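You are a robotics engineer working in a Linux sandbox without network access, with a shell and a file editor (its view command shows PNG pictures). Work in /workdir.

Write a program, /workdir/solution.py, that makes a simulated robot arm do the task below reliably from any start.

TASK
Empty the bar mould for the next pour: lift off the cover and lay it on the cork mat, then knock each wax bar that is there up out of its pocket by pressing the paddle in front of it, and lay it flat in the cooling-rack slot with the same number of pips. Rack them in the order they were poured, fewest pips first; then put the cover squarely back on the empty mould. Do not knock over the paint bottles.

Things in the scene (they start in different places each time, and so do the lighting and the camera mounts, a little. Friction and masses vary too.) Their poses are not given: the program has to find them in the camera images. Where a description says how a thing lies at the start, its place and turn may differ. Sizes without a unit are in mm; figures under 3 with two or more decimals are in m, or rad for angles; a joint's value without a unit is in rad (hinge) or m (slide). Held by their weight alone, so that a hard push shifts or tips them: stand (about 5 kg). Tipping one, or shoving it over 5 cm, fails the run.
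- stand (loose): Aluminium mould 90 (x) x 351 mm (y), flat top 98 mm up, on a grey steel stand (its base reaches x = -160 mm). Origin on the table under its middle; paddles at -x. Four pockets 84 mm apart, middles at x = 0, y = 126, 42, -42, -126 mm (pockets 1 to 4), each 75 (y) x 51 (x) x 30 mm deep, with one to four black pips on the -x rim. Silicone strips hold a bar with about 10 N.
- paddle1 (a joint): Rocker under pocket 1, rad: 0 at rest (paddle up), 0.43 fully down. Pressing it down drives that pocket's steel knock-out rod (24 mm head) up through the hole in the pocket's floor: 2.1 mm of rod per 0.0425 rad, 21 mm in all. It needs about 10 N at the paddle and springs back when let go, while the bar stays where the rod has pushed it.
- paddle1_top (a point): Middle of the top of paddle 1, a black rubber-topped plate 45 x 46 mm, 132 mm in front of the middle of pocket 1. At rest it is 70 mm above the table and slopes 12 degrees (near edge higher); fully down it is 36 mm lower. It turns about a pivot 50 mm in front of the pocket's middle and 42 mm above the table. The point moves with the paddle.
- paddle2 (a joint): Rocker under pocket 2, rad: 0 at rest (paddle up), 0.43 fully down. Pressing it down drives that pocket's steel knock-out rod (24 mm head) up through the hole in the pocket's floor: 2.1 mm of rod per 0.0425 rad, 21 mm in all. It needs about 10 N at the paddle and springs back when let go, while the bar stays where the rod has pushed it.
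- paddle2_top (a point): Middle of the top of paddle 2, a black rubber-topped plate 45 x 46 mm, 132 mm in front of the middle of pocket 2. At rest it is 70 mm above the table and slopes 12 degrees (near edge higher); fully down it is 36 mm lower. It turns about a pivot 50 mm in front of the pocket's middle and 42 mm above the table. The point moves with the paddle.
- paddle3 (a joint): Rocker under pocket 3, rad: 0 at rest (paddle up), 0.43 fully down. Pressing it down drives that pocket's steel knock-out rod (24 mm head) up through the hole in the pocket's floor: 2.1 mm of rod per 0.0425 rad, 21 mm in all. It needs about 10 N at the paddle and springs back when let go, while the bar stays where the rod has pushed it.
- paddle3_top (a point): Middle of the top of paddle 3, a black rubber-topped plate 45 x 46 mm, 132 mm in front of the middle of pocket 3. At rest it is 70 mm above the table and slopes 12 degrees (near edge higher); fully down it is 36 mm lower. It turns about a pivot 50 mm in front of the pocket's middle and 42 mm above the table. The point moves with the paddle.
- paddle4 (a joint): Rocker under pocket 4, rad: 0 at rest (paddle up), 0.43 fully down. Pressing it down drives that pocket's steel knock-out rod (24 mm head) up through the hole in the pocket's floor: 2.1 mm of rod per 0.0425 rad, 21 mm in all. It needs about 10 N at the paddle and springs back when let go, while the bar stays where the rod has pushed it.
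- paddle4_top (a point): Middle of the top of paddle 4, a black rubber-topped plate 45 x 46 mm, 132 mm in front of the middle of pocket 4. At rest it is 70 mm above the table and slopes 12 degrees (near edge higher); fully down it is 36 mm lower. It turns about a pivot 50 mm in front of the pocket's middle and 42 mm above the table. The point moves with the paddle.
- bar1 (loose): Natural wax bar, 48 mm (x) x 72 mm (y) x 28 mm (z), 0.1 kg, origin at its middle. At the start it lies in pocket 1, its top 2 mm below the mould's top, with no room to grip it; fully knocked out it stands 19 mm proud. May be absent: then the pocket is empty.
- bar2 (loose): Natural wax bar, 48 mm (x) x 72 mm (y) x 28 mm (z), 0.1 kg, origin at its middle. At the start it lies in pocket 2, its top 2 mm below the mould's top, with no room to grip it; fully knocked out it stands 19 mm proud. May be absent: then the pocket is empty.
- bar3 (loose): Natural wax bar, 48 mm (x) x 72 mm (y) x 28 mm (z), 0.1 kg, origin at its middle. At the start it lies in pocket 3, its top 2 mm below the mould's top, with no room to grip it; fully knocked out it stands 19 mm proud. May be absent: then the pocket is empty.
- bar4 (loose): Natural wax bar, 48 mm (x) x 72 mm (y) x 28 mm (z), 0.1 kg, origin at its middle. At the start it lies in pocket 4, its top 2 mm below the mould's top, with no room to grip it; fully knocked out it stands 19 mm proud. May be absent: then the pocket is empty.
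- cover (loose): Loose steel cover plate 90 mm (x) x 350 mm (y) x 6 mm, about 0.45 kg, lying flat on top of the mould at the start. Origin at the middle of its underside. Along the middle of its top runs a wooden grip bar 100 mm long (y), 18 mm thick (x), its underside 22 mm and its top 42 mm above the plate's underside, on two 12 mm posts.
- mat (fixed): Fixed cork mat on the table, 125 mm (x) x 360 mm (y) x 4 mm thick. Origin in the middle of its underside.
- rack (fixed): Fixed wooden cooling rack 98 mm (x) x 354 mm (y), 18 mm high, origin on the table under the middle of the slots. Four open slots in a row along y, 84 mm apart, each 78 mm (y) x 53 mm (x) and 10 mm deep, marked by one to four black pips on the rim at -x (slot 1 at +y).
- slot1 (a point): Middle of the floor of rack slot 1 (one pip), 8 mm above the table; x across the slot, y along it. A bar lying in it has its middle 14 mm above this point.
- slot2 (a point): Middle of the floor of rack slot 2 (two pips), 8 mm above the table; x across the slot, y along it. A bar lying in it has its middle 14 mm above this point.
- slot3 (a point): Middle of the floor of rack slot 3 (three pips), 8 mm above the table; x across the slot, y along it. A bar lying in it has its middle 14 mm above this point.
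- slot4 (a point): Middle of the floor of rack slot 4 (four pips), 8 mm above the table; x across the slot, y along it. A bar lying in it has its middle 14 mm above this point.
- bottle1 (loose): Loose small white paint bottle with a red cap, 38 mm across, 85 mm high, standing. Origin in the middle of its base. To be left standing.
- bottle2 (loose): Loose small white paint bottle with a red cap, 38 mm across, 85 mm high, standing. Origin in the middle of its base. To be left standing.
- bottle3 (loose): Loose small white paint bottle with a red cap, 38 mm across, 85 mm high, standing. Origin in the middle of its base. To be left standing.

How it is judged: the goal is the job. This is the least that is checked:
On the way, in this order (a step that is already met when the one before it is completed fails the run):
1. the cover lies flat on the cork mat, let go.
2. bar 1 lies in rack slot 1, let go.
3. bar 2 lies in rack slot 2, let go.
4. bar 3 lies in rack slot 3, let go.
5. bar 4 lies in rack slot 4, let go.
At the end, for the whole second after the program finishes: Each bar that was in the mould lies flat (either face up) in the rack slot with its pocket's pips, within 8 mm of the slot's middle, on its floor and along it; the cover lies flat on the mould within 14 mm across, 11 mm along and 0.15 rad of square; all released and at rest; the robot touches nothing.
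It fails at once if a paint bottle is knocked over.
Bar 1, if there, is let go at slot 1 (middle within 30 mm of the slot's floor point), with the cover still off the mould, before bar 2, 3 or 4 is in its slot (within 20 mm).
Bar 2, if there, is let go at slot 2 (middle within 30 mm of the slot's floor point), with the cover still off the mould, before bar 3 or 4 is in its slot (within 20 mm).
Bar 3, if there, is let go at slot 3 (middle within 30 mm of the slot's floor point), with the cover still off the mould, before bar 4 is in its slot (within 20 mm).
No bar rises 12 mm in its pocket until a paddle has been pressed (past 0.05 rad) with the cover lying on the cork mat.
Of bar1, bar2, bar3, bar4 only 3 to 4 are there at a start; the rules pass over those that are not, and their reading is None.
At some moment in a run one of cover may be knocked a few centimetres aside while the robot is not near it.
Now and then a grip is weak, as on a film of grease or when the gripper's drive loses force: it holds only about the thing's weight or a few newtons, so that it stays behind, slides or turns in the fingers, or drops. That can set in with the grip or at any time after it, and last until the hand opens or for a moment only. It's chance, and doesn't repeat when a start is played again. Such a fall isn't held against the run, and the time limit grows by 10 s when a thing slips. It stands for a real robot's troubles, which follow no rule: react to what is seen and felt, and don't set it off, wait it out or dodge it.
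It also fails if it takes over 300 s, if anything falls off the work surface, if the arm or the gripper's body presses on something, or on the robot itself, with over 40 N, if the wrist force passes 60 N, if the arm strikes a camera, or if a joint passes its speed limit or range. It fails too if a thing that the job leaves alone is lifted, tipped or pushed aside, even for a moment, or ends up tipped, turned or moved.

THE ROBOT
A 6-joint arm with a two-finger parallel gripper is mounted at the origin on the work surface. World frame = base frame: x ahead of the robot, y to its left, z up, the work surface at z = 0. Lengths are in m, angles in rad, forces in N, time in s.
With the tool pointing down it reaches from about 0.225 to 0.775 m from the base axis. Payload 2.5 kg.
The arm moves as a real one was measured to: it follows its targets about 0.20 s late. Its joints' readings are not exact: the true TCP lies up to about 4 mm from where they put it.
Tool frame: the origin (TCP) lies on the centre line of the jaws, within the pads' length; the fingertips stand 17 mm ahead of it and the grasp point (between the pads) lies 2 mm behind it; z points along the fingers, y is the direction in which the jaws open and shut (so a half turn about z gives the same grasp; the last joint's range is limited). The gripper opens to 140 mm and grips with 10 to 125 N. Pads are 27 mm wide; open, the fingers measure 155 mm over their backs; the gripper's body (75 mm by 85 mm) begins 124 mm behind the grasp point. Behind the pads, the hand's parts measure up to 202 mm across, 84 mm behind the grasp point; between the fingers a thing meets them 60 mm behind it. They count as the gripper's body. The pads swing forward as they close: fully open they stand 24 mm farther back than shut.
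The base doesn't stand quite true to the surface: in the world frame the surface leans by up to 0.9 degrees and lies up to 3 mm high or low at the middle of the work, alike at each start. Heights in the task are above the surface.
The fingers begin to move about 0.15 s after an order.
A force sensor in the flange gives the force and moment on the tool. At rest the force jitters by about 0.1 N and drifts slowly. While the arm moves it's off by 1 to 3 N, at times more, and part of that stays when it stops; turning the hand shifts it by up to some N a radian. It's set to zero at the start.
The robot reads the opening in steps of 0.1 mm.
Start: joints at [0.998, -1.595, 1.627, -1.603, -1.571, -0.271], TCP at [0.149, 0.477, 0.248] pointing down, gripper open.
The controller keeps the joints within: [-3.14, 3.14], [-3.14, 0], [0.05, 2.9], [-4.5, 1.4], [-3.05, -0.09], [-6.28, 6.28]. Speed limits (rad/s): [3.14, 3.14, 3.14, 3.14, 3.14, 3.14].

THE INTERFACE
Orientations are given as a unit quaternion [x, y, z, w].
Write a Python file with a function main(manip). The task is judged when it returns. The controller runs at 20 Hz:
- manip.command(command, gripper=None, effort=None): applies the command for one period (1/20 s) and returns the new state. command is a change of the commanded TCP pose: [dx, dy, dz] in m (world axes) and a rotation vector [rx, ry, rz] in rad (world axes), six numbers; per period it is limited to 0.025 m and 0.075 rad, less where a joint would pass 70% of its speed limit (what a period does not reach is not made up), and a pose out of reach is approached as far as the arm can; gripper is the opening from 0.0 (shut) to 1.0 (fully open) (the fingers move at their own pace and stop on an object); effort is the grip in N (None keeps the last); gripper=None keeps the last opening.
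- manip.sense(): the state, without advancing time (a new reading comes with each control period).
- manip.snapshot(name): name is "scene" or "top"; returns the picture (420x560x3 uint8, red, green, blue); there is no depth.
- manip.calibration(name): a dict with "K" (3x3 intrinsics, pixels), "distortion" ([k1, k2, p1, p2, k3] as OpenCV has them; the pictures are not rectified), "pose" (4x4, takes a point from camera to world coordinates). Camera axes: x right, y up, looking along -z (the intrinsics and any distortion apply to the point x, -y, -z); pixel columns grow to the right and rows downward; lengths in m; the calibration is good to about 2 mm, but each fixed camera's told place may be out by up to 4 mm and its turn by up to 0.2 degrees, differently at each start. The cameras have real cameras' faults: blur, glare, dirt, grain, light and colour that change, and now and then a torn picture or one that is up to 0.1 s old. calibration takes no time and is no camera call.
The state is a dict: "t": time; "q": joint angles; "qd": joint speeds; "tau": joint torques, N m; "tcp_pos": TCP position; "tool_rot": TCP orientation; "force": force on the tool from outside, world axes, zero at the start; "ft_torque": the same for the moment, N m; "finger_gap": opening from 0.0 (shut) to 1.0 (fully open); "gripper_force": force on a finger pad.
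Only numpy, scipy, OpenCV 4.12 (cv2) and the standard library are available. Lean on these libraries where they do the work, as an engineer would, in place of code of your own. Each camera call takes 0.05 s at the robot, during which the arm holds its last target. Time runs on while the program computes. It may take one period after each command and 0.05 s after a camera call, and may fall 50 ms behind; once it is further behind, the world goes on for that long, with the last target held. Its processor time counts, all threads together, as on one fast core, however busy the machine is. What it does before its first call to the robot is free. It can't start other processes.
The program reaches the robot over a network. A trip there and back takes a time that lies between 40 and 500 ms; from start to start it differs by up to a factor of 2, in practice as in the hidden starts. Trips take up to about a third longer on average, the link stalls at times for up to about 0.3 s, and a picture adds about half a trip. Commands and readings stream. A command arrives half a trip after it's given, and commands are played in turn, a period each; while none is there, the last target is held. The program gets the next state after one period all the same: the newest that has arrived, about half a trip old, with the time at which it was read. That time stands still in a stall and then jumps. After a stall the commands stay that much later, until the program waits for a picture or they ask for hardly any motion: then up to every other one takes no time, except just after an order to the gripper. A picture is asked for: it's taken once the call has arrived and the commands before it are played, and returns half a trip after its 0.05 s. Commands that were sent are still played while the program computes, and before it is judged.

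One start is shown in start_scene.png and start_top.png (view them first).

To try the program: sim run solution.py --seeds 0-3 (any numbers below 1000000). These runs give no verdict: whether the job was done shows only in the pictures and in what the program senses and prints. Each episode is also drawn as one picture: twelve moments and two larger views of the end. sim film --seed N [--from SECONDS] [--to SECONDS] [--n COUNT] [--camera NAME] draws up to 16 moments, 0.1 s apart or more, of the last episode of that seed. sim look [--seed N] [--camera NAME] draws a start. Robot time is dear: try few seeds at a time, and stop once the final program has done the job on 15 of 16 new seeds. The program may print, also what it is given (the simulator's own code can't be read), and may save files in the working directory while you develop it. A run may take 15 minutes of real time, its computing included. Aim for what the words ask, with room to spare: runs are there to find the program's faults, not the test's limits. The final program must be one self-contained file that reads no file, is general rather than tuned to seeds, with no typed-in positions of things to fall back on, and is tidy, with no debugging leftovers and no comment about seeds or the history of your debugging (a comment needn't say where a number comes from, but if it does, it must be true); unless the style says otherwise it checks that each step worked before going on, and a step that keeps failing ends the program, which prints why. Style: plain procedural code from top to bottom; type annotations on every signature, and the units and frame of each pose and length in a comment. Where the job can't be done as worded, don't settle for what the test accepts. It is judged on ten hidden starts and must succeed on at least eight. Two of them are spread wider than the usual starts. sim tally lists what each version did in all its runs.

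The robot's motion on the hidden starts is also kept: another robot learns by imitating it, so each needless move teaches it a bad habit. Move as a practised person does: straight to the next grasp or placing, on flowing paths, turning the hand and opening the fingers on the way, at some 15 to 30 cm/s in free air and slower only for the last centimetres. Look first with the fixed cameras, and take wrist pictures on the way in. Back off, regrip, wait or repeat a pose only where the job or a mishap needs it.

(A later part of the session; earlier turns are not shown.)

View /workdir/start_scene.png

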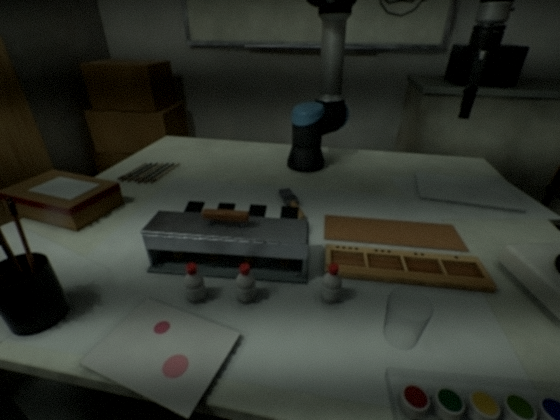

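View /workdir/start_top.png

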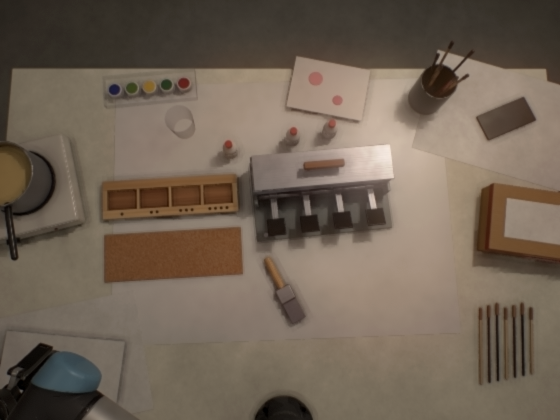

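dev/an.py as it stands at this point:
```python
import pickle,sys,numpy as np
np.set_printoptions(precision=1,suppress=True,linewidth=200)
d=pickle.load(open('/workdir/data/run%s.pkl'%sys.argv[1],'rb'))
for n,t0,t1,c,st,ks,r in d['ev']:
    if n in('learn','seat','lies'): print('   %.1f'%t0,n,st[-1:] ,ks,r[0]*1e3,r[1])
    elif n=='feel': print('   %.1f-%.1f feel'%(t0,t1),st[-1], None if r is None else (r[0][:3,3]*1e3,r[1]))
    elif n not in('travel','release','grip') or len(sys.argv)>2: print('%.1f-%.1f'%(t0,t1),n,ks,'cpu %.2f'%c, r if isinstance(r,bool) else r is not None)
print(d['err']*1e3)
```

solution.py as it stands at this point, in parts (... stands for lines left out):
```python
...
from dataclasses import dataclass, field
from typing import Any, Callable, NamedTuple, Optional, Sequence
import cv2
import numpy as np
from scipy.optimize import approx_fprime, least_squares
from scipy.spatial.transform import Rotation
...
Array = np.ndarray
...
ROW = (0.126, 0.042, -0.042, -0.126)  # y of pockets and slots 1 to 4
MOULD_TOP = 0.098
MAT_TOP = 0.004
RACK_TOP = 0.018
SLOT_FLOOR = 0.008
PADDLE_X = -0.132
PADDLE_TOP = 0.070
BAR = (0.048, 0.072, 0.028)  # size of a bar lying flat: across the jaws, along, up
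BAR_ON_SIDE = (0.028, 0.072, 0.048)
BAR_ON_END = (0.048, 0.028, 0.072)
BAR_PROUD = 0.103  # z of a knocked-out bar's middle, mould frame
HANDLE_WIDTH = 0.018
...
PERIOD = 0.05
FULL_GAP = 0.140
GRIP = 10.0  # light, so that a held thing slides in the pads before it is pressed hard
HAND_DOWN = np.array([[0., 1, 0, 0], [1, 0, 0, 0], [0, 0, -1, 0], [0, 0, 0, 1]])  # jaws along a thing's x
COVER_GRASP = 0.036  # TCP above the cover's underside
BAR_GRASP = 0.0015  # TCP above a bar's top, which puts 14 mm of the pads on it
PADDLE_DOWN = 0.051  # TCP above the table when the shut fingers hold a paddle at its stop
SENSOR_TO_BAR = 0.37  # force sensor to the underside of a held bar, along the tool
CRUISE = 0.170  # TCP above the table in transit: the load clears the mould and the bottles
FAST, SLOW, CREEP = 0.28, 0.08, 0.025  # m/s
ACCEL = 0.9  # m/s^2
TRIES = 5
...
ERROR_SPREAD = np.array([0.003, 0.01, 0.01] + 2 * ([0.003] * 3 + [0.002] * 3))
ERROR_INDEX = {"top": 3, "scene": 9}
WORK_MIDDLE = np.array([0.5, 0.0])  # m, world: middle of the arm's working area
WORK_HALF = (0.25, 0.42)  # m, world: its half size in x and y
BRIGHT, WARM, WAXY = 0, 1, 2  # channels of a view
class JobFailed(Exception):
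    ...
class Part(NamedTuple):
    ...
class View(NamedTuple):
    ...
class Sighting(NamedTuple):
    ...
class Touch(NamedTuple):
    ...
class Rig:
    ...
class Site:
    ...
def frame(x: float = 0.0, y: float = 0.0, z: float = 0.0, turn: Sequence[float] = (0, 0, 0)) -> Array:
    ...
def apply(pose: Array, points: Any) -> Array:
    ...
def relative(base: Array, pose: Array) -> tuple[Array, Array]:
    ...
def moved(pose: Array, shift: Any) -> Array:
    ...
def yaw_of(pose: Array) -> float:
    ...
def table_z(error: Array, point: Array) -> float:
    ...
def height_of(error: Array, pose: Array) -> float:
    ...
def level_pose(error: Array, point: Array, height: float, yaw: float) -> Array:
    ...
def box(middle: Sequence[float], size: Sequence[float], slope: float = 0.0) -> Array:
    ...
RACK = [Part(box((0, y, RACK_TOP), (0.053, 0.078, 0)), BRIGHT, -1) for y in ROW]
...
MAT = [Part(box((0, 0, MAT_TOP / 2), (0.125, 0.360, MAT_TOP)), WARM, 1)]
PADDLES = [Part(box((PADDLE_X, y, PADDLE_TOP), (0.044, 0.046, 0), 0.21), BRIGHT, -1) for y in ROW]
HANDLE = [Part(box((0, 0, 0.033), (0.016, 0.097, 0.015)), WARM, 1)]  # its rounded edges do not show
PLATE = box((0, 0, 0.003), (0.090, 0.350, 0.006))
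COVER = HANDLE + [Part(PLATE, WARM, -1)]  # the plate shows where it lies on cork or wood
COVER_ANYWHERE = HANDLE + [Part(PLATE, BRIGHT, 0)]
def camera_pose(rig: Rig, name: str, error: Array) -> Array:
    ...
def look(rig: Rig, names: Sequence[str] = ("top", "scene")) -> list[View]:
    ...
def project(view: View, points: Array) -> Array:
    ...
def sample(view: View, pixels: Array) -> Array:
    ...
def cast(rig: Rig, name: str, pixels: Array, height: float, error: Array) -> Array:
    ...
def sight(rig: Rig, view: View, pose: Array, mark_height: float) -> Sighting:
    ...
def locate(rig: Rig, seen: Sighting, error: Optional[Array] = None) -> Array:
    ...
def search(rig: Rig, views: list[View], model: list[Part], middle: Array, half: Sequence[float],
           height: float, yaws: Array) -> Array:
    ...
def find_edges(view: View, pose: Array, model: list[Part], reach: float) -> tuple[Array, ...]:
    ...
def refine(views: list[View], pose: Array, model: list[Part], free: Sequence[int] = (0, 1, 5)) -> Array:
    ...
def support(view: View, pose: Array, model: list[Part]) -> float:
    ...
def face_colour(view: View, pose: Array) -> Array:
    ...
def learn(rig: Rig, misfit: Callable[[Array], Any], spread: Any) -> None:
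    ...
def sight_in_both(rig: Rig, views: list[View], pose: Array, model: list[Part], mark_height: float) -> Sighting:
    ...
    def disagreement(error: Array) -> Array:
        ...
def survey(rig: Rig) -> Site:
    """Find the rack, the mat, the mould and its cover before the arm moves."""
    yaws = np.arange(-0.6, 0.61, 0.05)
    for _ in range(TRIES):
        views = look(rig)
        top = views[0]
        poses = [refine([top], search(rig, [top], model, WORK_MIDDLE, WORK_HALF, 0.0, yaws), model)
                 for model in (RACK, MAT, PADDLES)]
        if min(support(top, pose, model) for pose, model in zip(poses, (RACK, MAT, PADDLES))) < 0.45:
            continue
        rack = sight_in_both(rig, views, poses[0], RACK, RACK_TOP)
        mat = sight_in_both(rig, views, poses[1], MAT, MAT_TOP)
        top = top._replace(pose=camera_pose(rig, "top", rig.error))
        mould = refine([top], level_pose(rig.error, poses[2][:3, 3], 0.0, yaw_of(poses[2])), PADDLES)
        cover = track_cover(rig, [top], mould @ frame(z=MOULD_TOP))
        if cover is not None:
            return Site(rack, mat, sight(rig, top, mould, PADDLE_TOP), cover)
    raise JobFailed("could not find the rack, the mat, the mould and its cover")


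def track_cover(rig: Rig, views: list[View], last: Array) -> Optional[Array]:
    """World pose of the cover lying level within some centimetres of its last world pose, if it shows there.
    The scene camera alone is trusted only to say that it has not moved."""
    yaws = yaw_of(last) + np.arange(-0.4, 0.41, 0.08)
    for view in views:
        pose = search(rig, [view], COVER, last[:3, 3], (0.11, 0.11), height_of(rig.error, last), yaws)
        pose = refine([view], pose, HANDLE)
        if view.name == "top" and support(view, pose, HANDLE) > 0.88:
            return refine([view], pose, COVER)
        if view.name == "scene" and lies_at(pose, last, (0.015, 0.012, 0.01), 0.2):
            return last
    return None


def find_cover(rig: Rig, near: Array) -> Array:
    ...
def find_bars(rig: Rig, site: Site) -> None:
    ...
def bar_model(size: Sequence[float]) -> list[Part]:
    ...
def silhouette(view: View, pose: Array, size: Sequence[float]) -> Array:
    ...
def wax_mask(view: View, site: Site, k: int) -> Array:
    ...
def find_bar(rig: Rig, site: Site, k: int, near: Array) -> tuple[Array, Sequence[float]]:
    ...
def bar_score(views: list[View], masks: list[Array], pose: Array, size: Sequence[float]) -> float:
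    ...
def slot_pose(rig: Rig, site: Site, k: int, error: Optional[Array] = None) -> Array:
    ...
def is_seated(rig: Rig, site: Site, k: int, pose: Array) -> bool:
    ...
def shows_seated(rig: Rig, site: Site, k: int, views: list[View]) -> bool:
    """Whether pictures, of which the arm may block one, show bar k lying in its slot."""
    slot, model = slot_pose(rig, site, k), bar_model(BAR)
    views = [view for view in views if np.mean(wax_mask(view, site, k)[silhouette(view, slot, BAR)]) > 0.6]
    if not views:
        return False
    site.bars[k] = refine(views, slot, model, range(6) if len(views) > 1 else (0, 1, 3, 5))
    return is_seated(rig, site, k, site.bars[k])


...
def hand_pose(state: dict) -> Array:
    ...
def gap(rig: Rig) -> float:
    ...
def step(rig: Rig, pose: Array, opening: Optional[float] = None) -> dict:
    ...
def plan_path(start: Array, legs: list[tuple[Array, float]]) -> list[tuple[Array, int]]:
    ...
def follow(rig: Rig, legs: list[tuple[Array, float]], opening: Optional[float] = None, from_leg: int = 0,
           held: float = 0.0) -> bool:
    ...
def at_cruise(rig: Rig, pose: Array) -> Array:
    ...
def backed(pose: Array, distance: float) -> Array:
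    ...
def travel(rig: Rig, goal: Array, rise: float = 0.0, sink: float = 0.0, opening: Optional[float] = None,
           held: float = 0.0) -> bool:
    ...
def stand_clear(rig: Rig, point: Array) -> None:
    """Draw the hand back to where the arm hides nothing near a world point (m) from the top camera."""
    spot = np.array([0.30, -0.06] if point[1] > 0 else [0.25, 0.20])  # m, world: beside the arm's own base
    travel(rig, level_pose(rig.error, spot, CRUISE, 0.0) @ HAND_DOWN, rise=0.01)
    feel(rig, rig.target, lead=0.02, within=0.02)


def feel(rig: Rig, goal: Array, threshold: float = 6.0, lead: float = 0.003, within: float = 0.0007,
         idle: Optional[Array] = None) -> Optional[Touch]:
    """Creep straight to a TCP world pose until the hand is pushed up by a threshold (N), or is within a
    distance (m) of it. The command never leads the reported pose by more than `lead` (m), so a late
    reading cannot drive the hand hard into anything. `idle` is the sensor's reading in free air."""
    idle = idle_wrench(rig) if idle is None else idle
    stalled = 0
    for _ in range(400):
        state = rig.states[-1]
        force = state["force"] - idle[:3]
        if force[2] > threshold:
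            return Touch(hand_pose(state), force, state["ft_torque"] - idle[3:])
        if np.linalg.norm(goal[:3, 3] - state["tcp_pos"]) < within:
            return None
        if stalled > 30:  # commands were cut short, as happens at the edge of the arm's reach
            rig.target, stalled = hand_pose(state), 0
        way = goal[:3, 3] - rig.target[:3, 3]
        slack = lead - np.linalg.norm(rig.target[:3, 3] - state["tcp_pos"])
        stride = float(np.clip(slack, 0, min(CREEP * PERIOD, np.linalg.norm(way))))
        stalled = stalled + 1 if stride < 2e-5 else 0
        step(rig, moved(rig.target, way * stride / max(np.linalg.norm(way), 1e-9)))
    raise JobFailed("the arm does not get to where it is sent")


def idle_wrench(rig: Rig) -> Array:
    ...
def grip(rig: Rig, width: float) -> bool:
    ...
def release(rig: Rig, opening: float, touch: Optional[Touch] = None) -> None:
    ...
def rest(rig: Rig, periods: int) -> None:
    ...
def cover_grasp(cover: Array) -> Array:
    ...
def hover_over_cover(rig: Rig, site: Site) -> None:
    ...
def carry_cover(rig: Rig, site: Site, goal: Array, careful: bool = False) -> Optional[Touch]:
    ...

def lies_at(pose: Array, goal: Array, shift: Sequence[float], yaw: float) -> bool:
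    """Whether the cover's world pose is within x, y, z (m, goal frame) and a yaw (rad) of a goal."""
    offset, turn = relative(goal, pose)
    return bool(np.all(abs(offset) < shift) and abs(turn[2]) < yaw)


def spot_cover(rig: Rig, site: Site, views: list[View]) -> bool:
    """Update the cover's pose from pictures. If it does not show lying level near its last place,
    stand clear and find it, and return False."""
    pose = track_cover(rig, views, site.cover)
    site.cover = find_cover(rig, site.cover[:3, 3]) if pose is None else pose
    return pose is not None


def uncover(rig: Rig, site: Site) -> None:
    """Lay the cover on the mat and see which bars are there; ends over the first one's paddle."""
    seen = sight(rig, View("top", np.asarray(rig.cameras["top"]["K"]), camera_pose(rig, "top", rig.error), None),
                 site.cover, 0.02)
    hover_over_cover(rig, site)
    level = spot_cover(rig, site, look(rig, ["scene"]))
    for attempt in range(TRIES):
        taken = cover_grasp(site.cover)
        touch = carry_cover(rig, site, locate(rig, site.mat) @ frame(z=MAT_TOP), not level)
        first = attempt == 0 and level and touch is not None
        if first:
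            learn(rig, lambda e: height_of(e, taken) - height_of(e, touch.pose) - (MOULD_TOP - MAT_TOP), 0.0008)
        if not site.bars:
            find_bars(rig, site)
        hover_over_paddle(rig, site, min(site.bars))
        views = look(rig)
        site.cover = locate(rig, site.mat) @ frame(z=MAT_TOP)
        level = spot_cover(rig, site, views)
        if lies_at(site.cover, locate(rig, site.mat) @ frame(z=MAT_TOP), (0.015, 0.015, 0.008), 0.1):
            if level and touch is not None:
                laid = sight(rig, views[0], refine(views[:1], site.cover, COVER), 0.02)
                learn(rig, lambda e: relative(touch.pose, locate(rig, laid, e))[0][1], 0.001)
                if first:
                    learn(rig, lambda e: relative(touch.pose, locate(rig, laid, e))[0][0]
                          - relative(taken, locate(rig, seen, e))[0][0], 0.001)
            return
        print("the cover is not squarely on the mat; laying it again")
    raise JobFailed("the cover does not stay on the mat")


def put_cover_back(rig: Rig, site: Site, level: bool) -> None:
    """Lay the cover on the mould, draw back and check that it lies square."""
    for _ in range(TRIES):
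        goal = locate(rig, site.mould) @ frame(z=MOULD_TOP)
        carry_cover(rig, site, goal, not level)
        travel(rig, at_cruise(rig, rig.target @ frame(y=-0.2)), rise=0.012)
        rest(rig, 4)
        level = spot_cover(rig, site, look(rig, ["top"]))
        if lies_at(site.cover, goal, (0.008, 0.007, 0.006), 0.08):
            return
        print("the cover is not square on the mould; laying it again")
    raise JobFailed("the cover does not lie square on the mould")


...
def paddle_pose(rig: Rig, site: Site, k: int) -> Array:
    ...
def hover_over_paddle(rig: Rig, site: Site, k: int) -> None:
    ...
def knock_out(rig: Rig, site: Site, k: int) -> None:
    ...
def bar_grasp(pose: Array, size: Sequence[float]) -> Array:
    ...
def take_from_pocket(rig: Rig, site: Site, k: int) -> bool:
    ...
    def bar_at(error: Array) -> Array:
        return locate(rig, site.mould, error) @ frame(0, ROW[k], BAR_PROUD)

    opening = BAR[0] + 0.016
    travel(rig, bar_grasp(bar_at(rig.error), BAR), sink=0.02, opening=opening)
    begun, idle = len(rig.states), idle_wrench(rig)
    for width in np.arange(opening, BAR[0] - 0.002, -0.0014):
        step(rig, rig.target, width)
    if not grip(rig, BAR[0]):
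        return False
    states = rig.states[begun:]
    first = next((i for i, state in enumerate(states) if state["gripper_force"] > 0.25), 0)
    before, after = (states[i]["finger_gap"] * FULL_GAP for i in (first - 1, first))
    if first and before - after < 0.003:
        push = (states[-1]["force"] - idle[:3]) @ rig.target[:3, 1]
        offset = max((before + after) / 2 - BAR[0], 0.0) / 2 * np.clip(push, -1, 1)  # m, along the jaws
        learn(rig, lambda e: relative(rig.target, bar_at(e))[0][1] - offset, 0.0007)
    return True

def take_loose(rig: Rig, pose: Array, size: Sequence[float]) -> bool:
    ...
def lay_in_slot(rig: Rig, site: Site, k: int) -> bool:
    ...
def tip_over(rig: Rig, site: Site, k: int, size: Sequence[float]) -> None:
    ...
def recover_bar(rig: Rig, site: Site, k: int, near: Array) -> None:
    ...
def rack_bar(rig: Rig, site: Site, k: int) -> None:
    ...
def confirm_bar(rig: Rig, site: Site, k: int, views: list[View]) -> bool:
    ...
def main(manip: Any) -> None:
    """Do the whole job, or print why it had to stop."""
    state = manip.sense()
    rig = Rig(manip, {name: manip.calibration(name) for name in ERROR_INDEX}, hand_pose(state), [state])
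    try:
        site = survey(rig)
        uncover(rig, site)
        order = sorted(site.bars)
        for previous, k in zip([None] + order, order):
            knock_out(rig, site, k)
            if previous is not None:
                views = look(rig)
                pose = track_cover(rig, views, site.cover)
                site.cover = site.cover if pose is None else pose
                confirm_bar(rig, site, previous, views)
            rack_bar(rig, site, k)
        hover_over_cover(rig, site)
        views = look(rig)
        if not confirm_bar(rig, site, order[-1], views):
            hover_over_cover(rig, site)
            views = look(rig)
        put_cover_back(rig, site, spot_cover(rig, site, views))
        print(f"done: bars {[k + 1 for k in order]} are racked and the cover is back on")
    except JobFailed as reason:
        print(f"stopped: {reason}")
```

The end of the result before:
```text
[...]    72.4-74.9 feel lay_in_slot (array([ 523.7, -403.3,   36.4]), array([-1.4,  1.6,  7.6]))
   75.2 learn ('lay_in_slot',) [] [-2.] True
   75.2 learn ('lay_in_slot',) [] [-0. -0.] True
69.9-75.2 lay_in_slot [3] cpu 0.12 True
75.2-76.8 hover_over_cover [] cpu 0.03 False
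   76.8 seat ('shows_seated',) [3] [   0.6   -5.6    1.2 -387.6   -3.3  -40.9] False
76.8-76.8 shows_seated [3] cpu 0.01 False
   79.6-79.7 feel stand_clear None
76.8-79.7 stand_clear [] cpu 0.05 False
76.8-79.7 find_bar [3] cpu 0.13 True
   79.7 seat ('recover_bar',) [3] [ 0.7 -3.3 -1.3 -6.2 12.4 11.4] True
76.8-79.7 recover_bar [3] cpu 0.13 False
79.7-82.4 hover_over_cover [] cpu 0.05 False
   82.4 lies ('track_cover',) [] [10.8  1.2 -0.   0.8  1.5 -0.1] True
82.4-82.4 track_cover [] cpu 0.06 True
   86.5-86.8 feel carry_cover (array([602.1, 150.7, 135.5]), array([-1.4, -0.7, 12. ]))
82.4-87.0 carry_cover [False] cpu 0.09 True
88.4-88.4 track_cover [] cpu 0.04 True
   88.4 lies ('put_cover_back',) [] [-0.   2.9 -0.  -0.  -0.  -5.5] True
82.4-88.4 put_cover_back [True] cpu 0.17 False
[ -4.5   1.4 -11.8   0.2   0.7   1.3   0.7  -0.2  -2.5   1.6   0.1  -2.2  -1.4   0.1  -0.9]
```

```bash
cd /workdir; python dev/an.py 94077; cat > dev/pics.py <<'E'
import pickle,sys,cv2,numpy as np
d=pickle.load(open('/workdir/data/run%s.pkl'%sys.argv[1],'rb')); t0,t1=map(float,sys.argv[2:4]); o=[]
for i,t,n,im,e,st in d['pics']:
    if t0<=t<=t1:
        z=np.clip(im[...,::-1]/np.percentile(im,90)*220,0,255).astype('u1'); z=z[110:340,70:490] if n=='top' else z[120:350,70:490]
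        z=cv2.resize(z,None,fx=2,fy=2,interpolation=cv2.INTER_CUBIC); cv2.putText(z,'%.1f'%t,(5,20),0,.7,(0,0,255),2); o.append(z)
if len(o)%2:o.append(o[0]*0)
cv2.imwrite('/workdir/m.png',np.vstack([np.hstack(o[i:i+2]) for i in range(0,len(o),2)]))
E
python dev/pics.py 90369 46 78
```

View /workdir/m.png

```text
   0.0 learn ('survey',) [] [ 7.7  2.5 -2.4] True
   0.0 learn ('survey',) [] [-1.7  0.8 -0.2] True
0.0-0.0 track_cover [] cpu 0.04 True
0.0-0.0 survey [] cpu 0.41 False
0.0-4.0 hover_over_cover [] cpu 0.06 False
   4.0 lies ('track_cover',) [] [ -0.1  -2.7   0.   -0.    0.  -14.7] True
4.0-4.0 track_cover [] cpu 0.04 True
   8.2-9.5 feel carry_cover (array([317.5, 299.9,  35.1]), array([-3.8, -2.7, 13.7]))
4.0-9.7 carry_cover [False] cpu 0.11 True
   9.7 learn ('uncover',) [] [2.1] True
   9.7 learn ('find_bars',) [] [-1.4 -1.5 -1. ] True
9.7-9.7 find_bars [] cpu 0.04 False
9.7-12.4 hover_over_paddle [0] cpu 0.05 False
12.4-12.4 track_cover [] cpu 0.04 True
   12.4 lies ('uncover',) [] [-0.7  0.2  0.  -0.  -0.   0.7] True
   12.4 learn ('uncover',) [] [0.] True
   12.4 learn ('uncover',) [] [0.5] True
0.0-12.4 uncover [] cpu 0.36 False
   13.5-15.0 feel knock_out (array([508.3, -51.2,  47.8]), array([-6.7,  0.3, 16.3]))
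   15.0 learn ('knock_out',) [] [-4.2] True
12.4-15.0 knock_out [0] cpu 0.04 False
   17.3 learn ('take_from_pocket',) [] [1.1] True
15.0-17.3 take_from_pocket [0] cpu 0.04 True
   20.1-22.4 feel lay_in_slot (array([484.9, 418.5,  28.3]), array([-1.4, -1.1,  7. ]))
   22.6 learn ('lay_in_slot',) [] [-1.6] True
   22.6 learn ('lay_in_slot',) [] [0.1 0. ] True
17.3-22.6 lay_in_slot [0] cpu 0.10 True
   26.0-27.0 feel knock_out (array([ 509.3, -135.8,   48.3]), array([-7.4,  4.2, 16.1]))
   27.0 learn ('knock_out',) [] [-1.1] True
22.6-27.0 knock_out [1] cpu 0.08 False
27.0-27.0 track_cover [] cpu 0.04 True
   27.0 seat ('shows_seated',) [0] [-1.4 -3.   1.7 -6.1 -8.2  1.9] True
27.0-27.0 shows_seated [0] cpu 0.01 True
   29.6 learn ('take_from_pocket',) [] [1.1] True
27.0-29.6 take_from_pocket [1] cpu 0.05 True
   32.4-34.6 feel lay_in_slot (array([475.3, 334.9,  28.7]), array([-0.8, -0.9,  7. ]))
   34.8 learn ('lay_in_slot',) [] [-1.4] True
   34.8 learn ('lay_in_slot',) [] [ 0. -0.] True
29.6-34.8 lay_in_slot [1] cpu 0.10 True
   38.2-39.2 feel knock_out (array([ 510. , -219.8,   49.3]), array([-6.5,  4.9, 16. ]))
   39.3 learn ('knock_out',) [] [-0.5] True
34.8-39.3 knock_out [2] cpu 0.08 False
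39.3-39.3 track_cover [] cpu 0.03 True
   39.3 seat ('shows_seated',) [1] [ -2.7   0.2   1.   34.3 127.5  12.9] True
39.3-39.3 shows_seated [1] cpu 0.01 True
   41.8 learn ('take_from_pocket',) [] [0.7] True
39.3-41.8 take_from_pocket [2] cpu 0.05 True
   44.6-47.0 feel lay_in_slot (array([466. , 251.5,  29.5]), array([-1.9, -0.3,  7. ]))
   47.2 learn ('lay_in_slot',) [] [-1.1] True
   47.2 learn ('lay_in_slot',) [] [0.1 0. ] True
41.8-47.2 lay_in_slot [2] cpu 0.10 True
   50.6-51.6 feel knock_out (array([ 510.9, -303.8,   50. ]), array([-6.3,  6. , 17.5]))
   51.7 learn ('knock_out',) [] [-0.6] True
47.2-51.7 knock_out [3] cpu 0.08 False
51.7-51.7 track_cover [] cpu 0.04 True
   51.7 seat ('shows_seated',) [2] [-0.9  0.8 -0.8 32.3 16.3  3.1] True
51.7-51.7 shows_seated [2] cpu 0.02 True
   54.3 learn ('take_from_pocket',) [] [0.8] True
51.7-54.3 take_from_pocket [3] cpu 0.05 True
   57.0-59.2 feel lay_in_slot (array([456.4, 168. ,  30.5]), array([-2.9, -0.4,  8.8]))
   59.5 learn ('lay_in_slot',) [] [-0.9] True
   59.5 learn ('lay_in_slot',) [] [-0.  0.] True
54.3-59.5 lay_in_slot [3] cpu 0.10 True
59.5-61.3 hover_over_cover [] cpu 0.04 False
   61.3 seat ('shows_seated',) [3] [ -1.5  -0.1  -1.4   4.2 103.2   6.9] True
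61.3-61.3 shows_seated [3] cpu 0.02 True
61.3-61.3 track_cover [] cpu 0.04 True
   65.9-66.4 feel carry_cover (array([ 640.7, -174.6,  137.2]), array([-2.5,  1.8, 11.5]))
61.3-66.7 carry_cover [False] cpu 0.09 True
68.0-68.0 track_cover [] cpu 0.04 True
   68.0 lies ('put_cover_back',) [] [-0.4  0.   0.   0.   0.  -0.5] True
61.3-68.0 put_cover_back [True] cpu 0.17 False
[ -4.2   0.7 -11.7   0.1   0.3  -3.5   0.7   0.   -2.1  -1.2  -0.7  -3.9  -0.4  -0.8   0.8]
```

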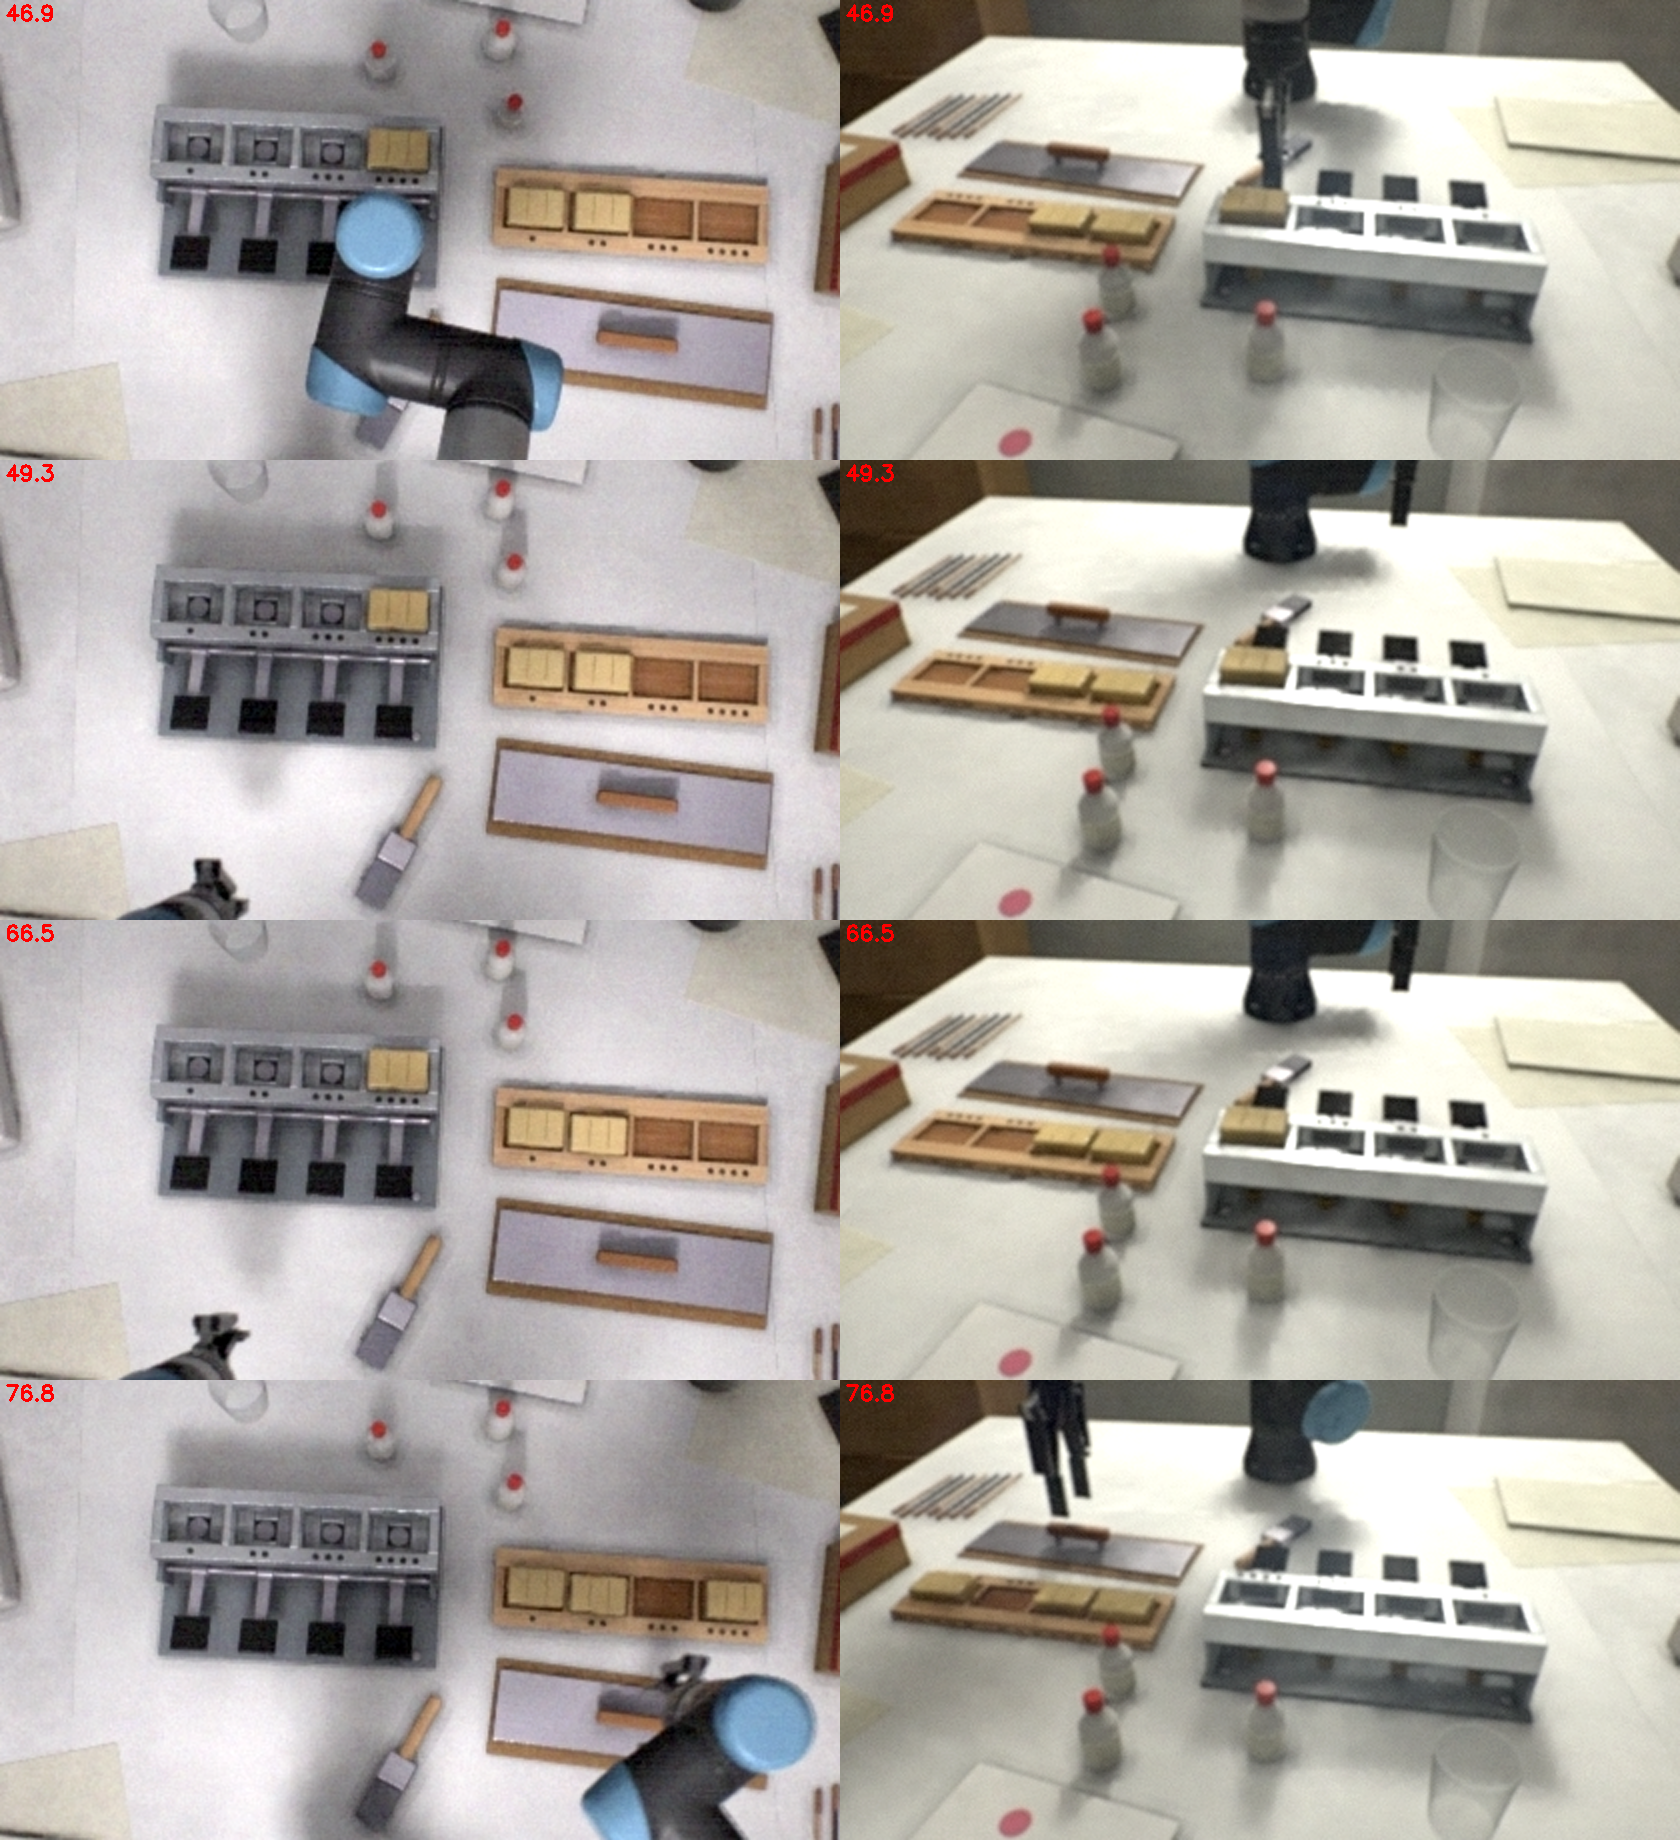

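```bash
cd /workdir; python - <<'E'
s=open('solution.py').read()
s=s.replace("def track_cover(rig: Rig, views: list[View], last: Array)","def track_cover(rig: Rig, views: list[View], last: Array, height: float)")
s=s.replace("lying level within some centimetres of its last world pose, if it shows there.\n    The scene","lying level, a height (m) above the table, within some centimetres of its last\n    world pose, if it shows there. The scene")
s=s.replace("""    yaws = yaw_of(last) + np.arange(-0.4, 0.41, 0.08)
""","""    last = level_pose(rig.error, last[:3, 3], height, yaw_of(last))
    yaws = yaw_of(last) + np.arange(-0.4, 0.41, 0.08)
""").replace("(0.11, 0.11), height_of(rig.error, last), yaws","(0.11, 0.11), height, yaws")
s=s.replace("track_cover(rig, [top], mould @ frame(z=MOULD_TOP))","track_cover(rig, [top], mould, MOULD_TOP)")
s=s.replace("def spot_cover(rig: Rig, site: Site, views: list[View])","def spot_cover(rig: Rig, site: Site, views: list[View], height: float)").replace("    pose = track_cover(rig, views, site.cover)\n    site.cover = find","    pose = track_cover(rig, views, site.cover, height)\n    site.cover = find")
s=s.replace('look(rig, ["scene"]))','look(rig, ["scene"]), MOULD_TOP)').replace('look(rig, ["top"]))','look(rig, ["top"]), MOULD_TOP)').replace("spot_cover(rig, site, views)","spot_cover(rig, site, views, MAT_TOP)").replace("track_cover(rig, views, site.cover)","track_cover(rig, views, site.cover, MAT_TOP)")
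s=s.replace("""- offset, 0.0007)
""","""- offset, 0.0007)
        step(rig, rig.target @ frame(y=offset))
""")
s=s.replace("lead: float = 0.003,","lead: float = 0.004,")
s=s.replace("    return is_seated(rig, site, k, site.bars[k])","    is_seated(rig, site, k, site.bars[k])\n    site.bars[k] = slot\n    return True")
open('solution.py','w').write(s)
E
cat > dev/h_touch.py <<'E'
_ko=knock_out
def knock_out(rig,site,k):
    _ko(rig,site,k)
    if k==min(site.bars):
        m=locate(rig,site.mould); stop=relative(m,hand_pose(rig.states[-1]))[0]
        for nm,x,y,op in(('shut',.0,ROW[k]-.042,0.),('shut2',.035,ROW[k]-.084,0.),('open',0,ROW[k]-.084,.060)):
            p=m@frame(x,y,.098+.017)@HAND_DOWN
            travel(rig,backed(p,.008),.01,.01,op); rest(rig,8); t=feel(rig,backed(p,-.014),3,.0012); _b.print(nm,'stop',stop,'top',relative(m,t.pose)[0],t.force)
        travel(rig,backed(rig.target,.04))
E
python dev/mk.py dev/h_touch.py; sim run dev/rec.py --seeds 0-1;python dev/mk.py; sim run dev/rec.py --seeds 2-5
```

```text
seed 0: ran (111.58 s, 0.44 s of it while the program computed)
  peaks (forces smoothed over 0.04 s; joint_speed as a share of its limit): {'wrist_N': 39.81, 'joint_speed': 0.28}
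  printed:
    ID 71667
    shut stop [-0.13177824  0.12625875  0.04117457] top [0.00013034 0.08343085 0.11554401] [-1.51216783 -3.4263048   3.33863471]
    shut2 stop [-0.13177824  0.12625875  0.04117457] top [0.03503558 0.04201041 0.10948676] [-1.63286005 -0.04215414  5.17336561]
    open stop [-0.13177824  0.12625875  0.04117457] top [5.03346676e-05 4.20076449e-02 1.06505097e-01] [-1.23773263 -0.51487113  4.19909593]
    39.5 bar 1 met the rim; edging it in
    40.5 bar 1 met the rim; edging it in
    41.3 bar 1 met the rim; edging it in
    42.2 bar 1 met the rim; edging it in
    43.2 bar 1 met the rim; edging it in
    46.3 bar 1 is not in its slot; taking it again
    56.1 bar 1 is not in its slot; taking it again
    110.0 done: bars [1, 2, 3, 4] are racked and the cover is back on
seed 1: ran (86.53 s, 0.5 s of it while the program computed)
  peaks (forces smoothed over 0.04 s; joint_speed as a share of its limit): {'wrist_N': 34.66, 'joint_speed': 0.28}
  printed:
    ID 20395
    5.9 the cover slipped; looking for it
    shut stop [-0.1315841   0.12595474  0.05044326] top [-0.00023427  0.08346742  0.12301585] [-1.39581914 -1.26391755  3.07235965]
    shut2 stop [-0.1315841   0.12595474  0.05044326] top [0.03502258 0.04199748 0.11586247] [-1.10431468  0.69911998  3.53478884]
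    open stop [-0.1315841   0.12595474  0.05044326] top [2.16320072e-05 4.19934766e-02 1.13141120e-01] [-1.50183108  0.7052645   3.93727106]
    39.8 bar 1 is not in its slot; taking it again
    85.0 done: bars [1, 2, 4] are racked and the cover is back on
seed 0 drawn, picture: /workdir/pics/film_27_0.png
seed 1 drawn, picture: /workdir/pics/film_27_1.png
2 run
seed 2: ran (67.64 s, 0.35 s of it while the program computed)
  peaks (forces smoothed over 0.04 s; joint_speed as a share of its limit): {'wrist_N': 39.24, 'joint_speed': 0.27}
  printed:
    ID 17030
    66.1 done: bars [1, 2, 3, 4] are racked and the cover is back on
seed 3: ran (75.43 s, 0.53 s of it while the program computed)
  peaks (forces smoothed over 0.04 s; joint_speed as a share of its limit): {'wrist_N': 38.46, 'joint_speed': 0.27}
  printed:
    ID 49593
    73.9 done: bars [1, 2, 3, 4] are racked and the cover is back on
seed 4: ran (72.12 s, 0.35 s of it while the program computed)
  peaks (forces smoothed over 0.04 s; joint_speed as a share of its limit): {'wrist_N': 41.3, 'joint_speed': 0.26}
  printed:
    ID 26672
    70.4 done: bars [1, 2, 3, 4] are racked and the cover is back on
seed 5: ran (66.58 s, 0.35 s of it while the program computed)
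  peaks (forces smoothed over 0.04 s; joint_speed as a share of its limit): {'wrist_N': 43.29, 'joint_speed': 0.28}
  printed:
    ID 9909
    65.0 done: bars [1, 2, 3, 4] are racked and the cover is back on
seed 2 drawn, picture: /workdir/pics/film_31_2.png
seed 3 drawn, picture: /workdir/pics/film_31_3.png
seed 4 drawn, picture: /workdir/pics/film_31_4.png
seed 5 drawn, picture: /workdir/pics/film_31_5.png
4 run
```

```bash
cd /workdir; for i in 71667 20395 17030 49593 26672 9909; do echo == $i; python dev/an.py $i | grep -E "learn|seat \(|lies|^\[" | sed -e 's/[(),]//g' -e "s/'//g" -e 's/\[\] //' -e 's/learn //' | tr -s ' ' | paste -sd'|' | fold -w 220; done
```

```text
== 71667
 0.0 survey [-15.2 -4.2 -1.4] True| 0.0 survey [-1.2 -1.6 -0.1] True| 3.2 lies track_cover [ 1.9 -0.8 0. 0. 0. -24.1] True| 8.2 uncover [-1.3] True| 8.2 find_bars [-1.9 -0.6 0.7] True| 11.7 lies uncover [ 2.9 -2.3 0. 0. 
-0. -5. ] True| 11.7 uncover [2.6] True| 11.7 uncover [-2.1] True| 15.0 knock_out [-9.6] False
== 20395
 0.0 survey [13.1 -7.3 -1.7] True| 0.0 survey [ 1.2 -1.4 -0. ] True| 4.0 lies track_cover [ 0.3 1.2 -0. 0. 0. 21.3] True| 18.2 find_bars [-1.2 -1.1 -0.1] True| 20.7 lies uncover [-2. 0.4 -0. -0. -0. 1.5] True| 23.3 knock
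_out [-2.2] True
== 17030
 0.0 survey [-7.4 2.1 -1.4] True| 0.0 survey [ 2.2 -0.4 -0.1] True| 3.0 lies track_cover [ 4.6 -3.5 -0. -0. -0. 36.1] True| 8.1 uncover [-2.2] True| 8.1 find_bars [ 0.2 -3.5 -0.3] True| 11.5 lies uncover [ 4.7 -0.2 0. 0.
 0. -0.5] True| 11.5 uncover [3.] True| 11.5 uncover [-0.3] True| 14.5 knock_out [-5.3] True| 16.8 take_from_pocket [-2.1] True| 21.7 lay_in_slot [-0.3] True| 21.7 lay_in_slot [0. 0.] True| 26.0 knock_out [-1.1] True| 26
.0 seat shows_seated [0] [-1.2 0.3 0. 24.2 67.5 -0.7] True| 28.9 take_from_pocket [-0.7] True| 34.1 lay_in_slot [-1.3] True| 34.1 lay_in_slot [ 0. -0.] True| 38.4 knock_out [-0.5] True| 38.4 seat shows_seated [1] [ -1.2 
-0.7 0.2 6.7 100.9 -5.9] True| 41.2 take_from_pocket [-0.1] True| 46.1 lay_in_slot [-1.5] True| 46.1 lay_in_slot [-0.1 -0. ] True| 50.1 knock_out [0.1] True| 50.1 seat shows_seated [2] [ 1.1 -3. 0.9 12.6 -55.4 6.1] True|
 52.8 take_from_pocket [0.] True| 57.8 lay_in_slot [-1.3] True| 57.8 lay_in_slot [-0. -0.] True| 59.3 seat shows_seated [3] [ 0.4 -5.3 -0. -14.7 0.2 15.6] False| 59.3 lies track_cover [ 4.9 0. 0. 0. -0. -13.3] True| 66.1
 lies put_cover_back [-0.4 1.9 -0. -0. -0. -7.1] True|[ -5. -0.9 -10.8 -2.8 0.3 -4.5 0.9 2. -1.4 2.1 0.2 -1. -1.4 -0.3 -1.1]
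== 49593
 0.0 survey [ 6.8 -0.2 -2.1] True| 0.0 survey [ 1.6 1.2 -0.1] True| 3.8 lies track_cover [58.2 87.9 0. 0. -0. 0. ] False| 16.4 find_bars [-1. 1.6 -0.4] True| 19.0 lies uncover [ 1.4 1.4 0. 0. -0. -4.8] True| 19.0 uncover
 [0.2] True| 21.6 knock_out [-3.1] True| 23.9 take_from_pocket [0.7] True| 28.8 lay_in_slot [-2.2] True| 28.8 lay_in_slot [0.2 0. ] True| 33.3 knock_out [-0.8] True| 33.3 seat shows_seated [0] [-0.5 -0.2 -0. -0.7 0. -1.8
] True| 36.0 take_from_pocket [0.7] True| 40.9 lay_in_slot [-1.7] True| 40.9 lay_in_slot [0.2 0.1] True| 45.4 knock_out [-0.6] True| 45.4 seat shows_seated [1] [ -0.7 2.7 -2. 31.5 28.2 -17. ] True| 48.1 take_from_pocket 
[0.7] True| 52.8 lay_in_slot [-1.4] True| 52.8 lay_in_slot [0. 0.] True| 57.4 knock_out [-0.5] True| 57.4 seat shows_seated [2] [ 2.4 1.1 0. -32.7 0.2 68.6] True| 60.1 take_from_pocket [0.7] True| 64.9 lay_in_slot [-1.2]
 True| 64.9 lay_in_slot [-0.1 0. ] True| 66.7 seat shows_seated [3] [-0.1 2.3 -2. 6.3 -3.8 1.4] True| 66.7 lies track_cover [11.7 -5.1 -0. -0. -0. 38.1] True| 73.9 lies put_cover_back [ 0.1 -0.1 -0. 0. 0. 13.8] True|[ -4
.6 0.4 -11.4 -1.4 -0. -1.7 0.3 0.7 -2.2 1.2 -0.8 -0.8 -0.8 -0.2 0.1]
== 26672
 0.0 survey [-2.5 -3. -1.1] True| 0.0 survey [-0.6 -0.9 -0.2] True| 2.8 lies track_cover [ 3.3 2.6 0. 0. -0. -11. ] True| 8.2 uncover [-3.4] True| 8.2 find_bars [-3.4 3.9 0. ] True| 12.0 lies uncover [-1.9 -0.8 0. 0. 0. 
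-4.9] True| 12.0 uncover [-0.1] True| 12.0 uncover [-0.8] True| 15.5 knock_out [-8.2] True| 17.8 take_from_pocket [-1.9] True| 23.2 lay_in_slot [-0.3] True| 23.2 lay_in_slot [ 0.1 -0. ] True| 27.9 knock_out [-1.7] True| 
27.9 seat shows_seated [0] [-0.8 0.5 -0. 10.8 -0. -5.4] True| 30.6 take_from_pocket [-0.2] True| 36.1 lay_in_slot [-1.5] True| 36.1 lay_in_slot [ 0. -0.] True| 40.7 knock_out [-0.6] True| 40.7 seat shows_seated [1] [ -0.
9 -2.3 0. -94.2 0.1 -11.7] False| 43.5 take_from_pocket [-0.1] True| 49.0 lay_in_slot [-1.5] True| 49.0 lay_in_slot [-0. -0.] True| 53.2 knock_out [0.1] True| 53.2 seat shows_seated [2] [ -0.3 -4.1 -3.3 -121.1 -1.6 -17.9
] False| 56.0 take_from_pocket [-0.] True| 61.5 lay_in_slot [-1.5] True| 61.5 lay_in_slot [ 0.1 -0.1] True| 63.2 seat shows_seated [3] [ -0.6 0.8 -2. 25.2 -26. 6.9] True| 63.2 lies track_cover [ 3.9 -0. 0. -0. -0. 6.3] T
rue| 70.4 lies put_cover_back [ 1.9 -0.4 -0. 0. -0. 8.6] True|[ -5.2 -0.8 -10.9 1.6 0.7 -3.6 0.6 -0.6 -0.1 0.5 0.4 -6.2 -2.4 -1.6 -2.3]
== 9909
 0.0 survey [ 4.6 -1.4 -1.3] True| 0.0 survey [ 1.1 -1. -0.5] True| 4.0 lies track_cover [ 6. -6.6 -0. -0. -0. -21.4] True| 9.0 uncover [1.1] True| 9.0 find_bars [ 0.2 -1.5 -0.1] True| 11.6 lies uncover [-0.2 -7.4 -0. 0.
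 0. -3. ] True| 11.6 uncover [1.] True| 11.6 uncover [-6.8] False| 14.4 knock_out [-3.] True| 16.7 take_from_pocket [0.2] True| 21.1 lay_in_slot [2.1] True| 21.1 lay_in_slot [0.4 0.4] True| 25.8 knock_out [-1.7] True| 25
.8 seat shows_seated [0] [-1.6 1.9 -1.9 24.1 70.3 12.7] True| 28.6 take_from_pocket [0.] True| 33.5 lay_in_slot [-3.7] True| 33.5 lay_in_slot [0. 0.] True| 38.0 knock_out [0.] True| 38.0 seat shows_seated [1] [-2.2 1.2 -
1.7 -8.8 84.4 6.7] True| 40.8 take_from_pocket [0.1] True| 45.1 lay_in_slot [1.6] True| 45.1 lay_in_slot [0. 0.] True| 49.5 knock_out [-0.1] True| 49.5 seat shows_seated [2] [ -3.1 -0. -0.6 -3.7 165.9 14.7] False| 52.2 t
ake_from_pocket [0.] True| 57.2 lay_in_slot [-2.5] True| 57.2 lay_in_slot [0.1 0. ] True| 58.7 seat shows_seated [3] [ 2.6 0.2 2.5 -12.1 156.6 45.4] False| 58.7 lies track_cover [ 9.9 -0. -0. 0. -0. 21.3] True| 65.0 lies
 put_cover_back [ 0.7 -2. -0. 0. -0. -6.3] True|[-3.5 6.3 -8. -0.2 -0.6 0.8 -0.2 -0.1 -0.2 -0.2 0.7 -2. 0.5 -0.5 -0.3]
Traceback (most recent call last):
  File "/workdir/dev/an.py", line 6, in <module>
    elif n=='feel': print('   %.1f-%.1f feel'%(t0,t1),st[-1], None if r is None else (r[0][:3,3]*1e3,r[1]))
                                                      ~~^^^^
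IndexError: tuple index out of range
Traceback (most recent call last):
  File "/workdir/dev/an.py", line 6, in <module>
    elif n=='feel': print('   %.1f-%.1f feel'%(t0,t1),st[-1], None if r is None else (r[0][:3,3]*1e3,r[1]))
                                                      ~~^^^^
IndexError: tuple index out of range
```

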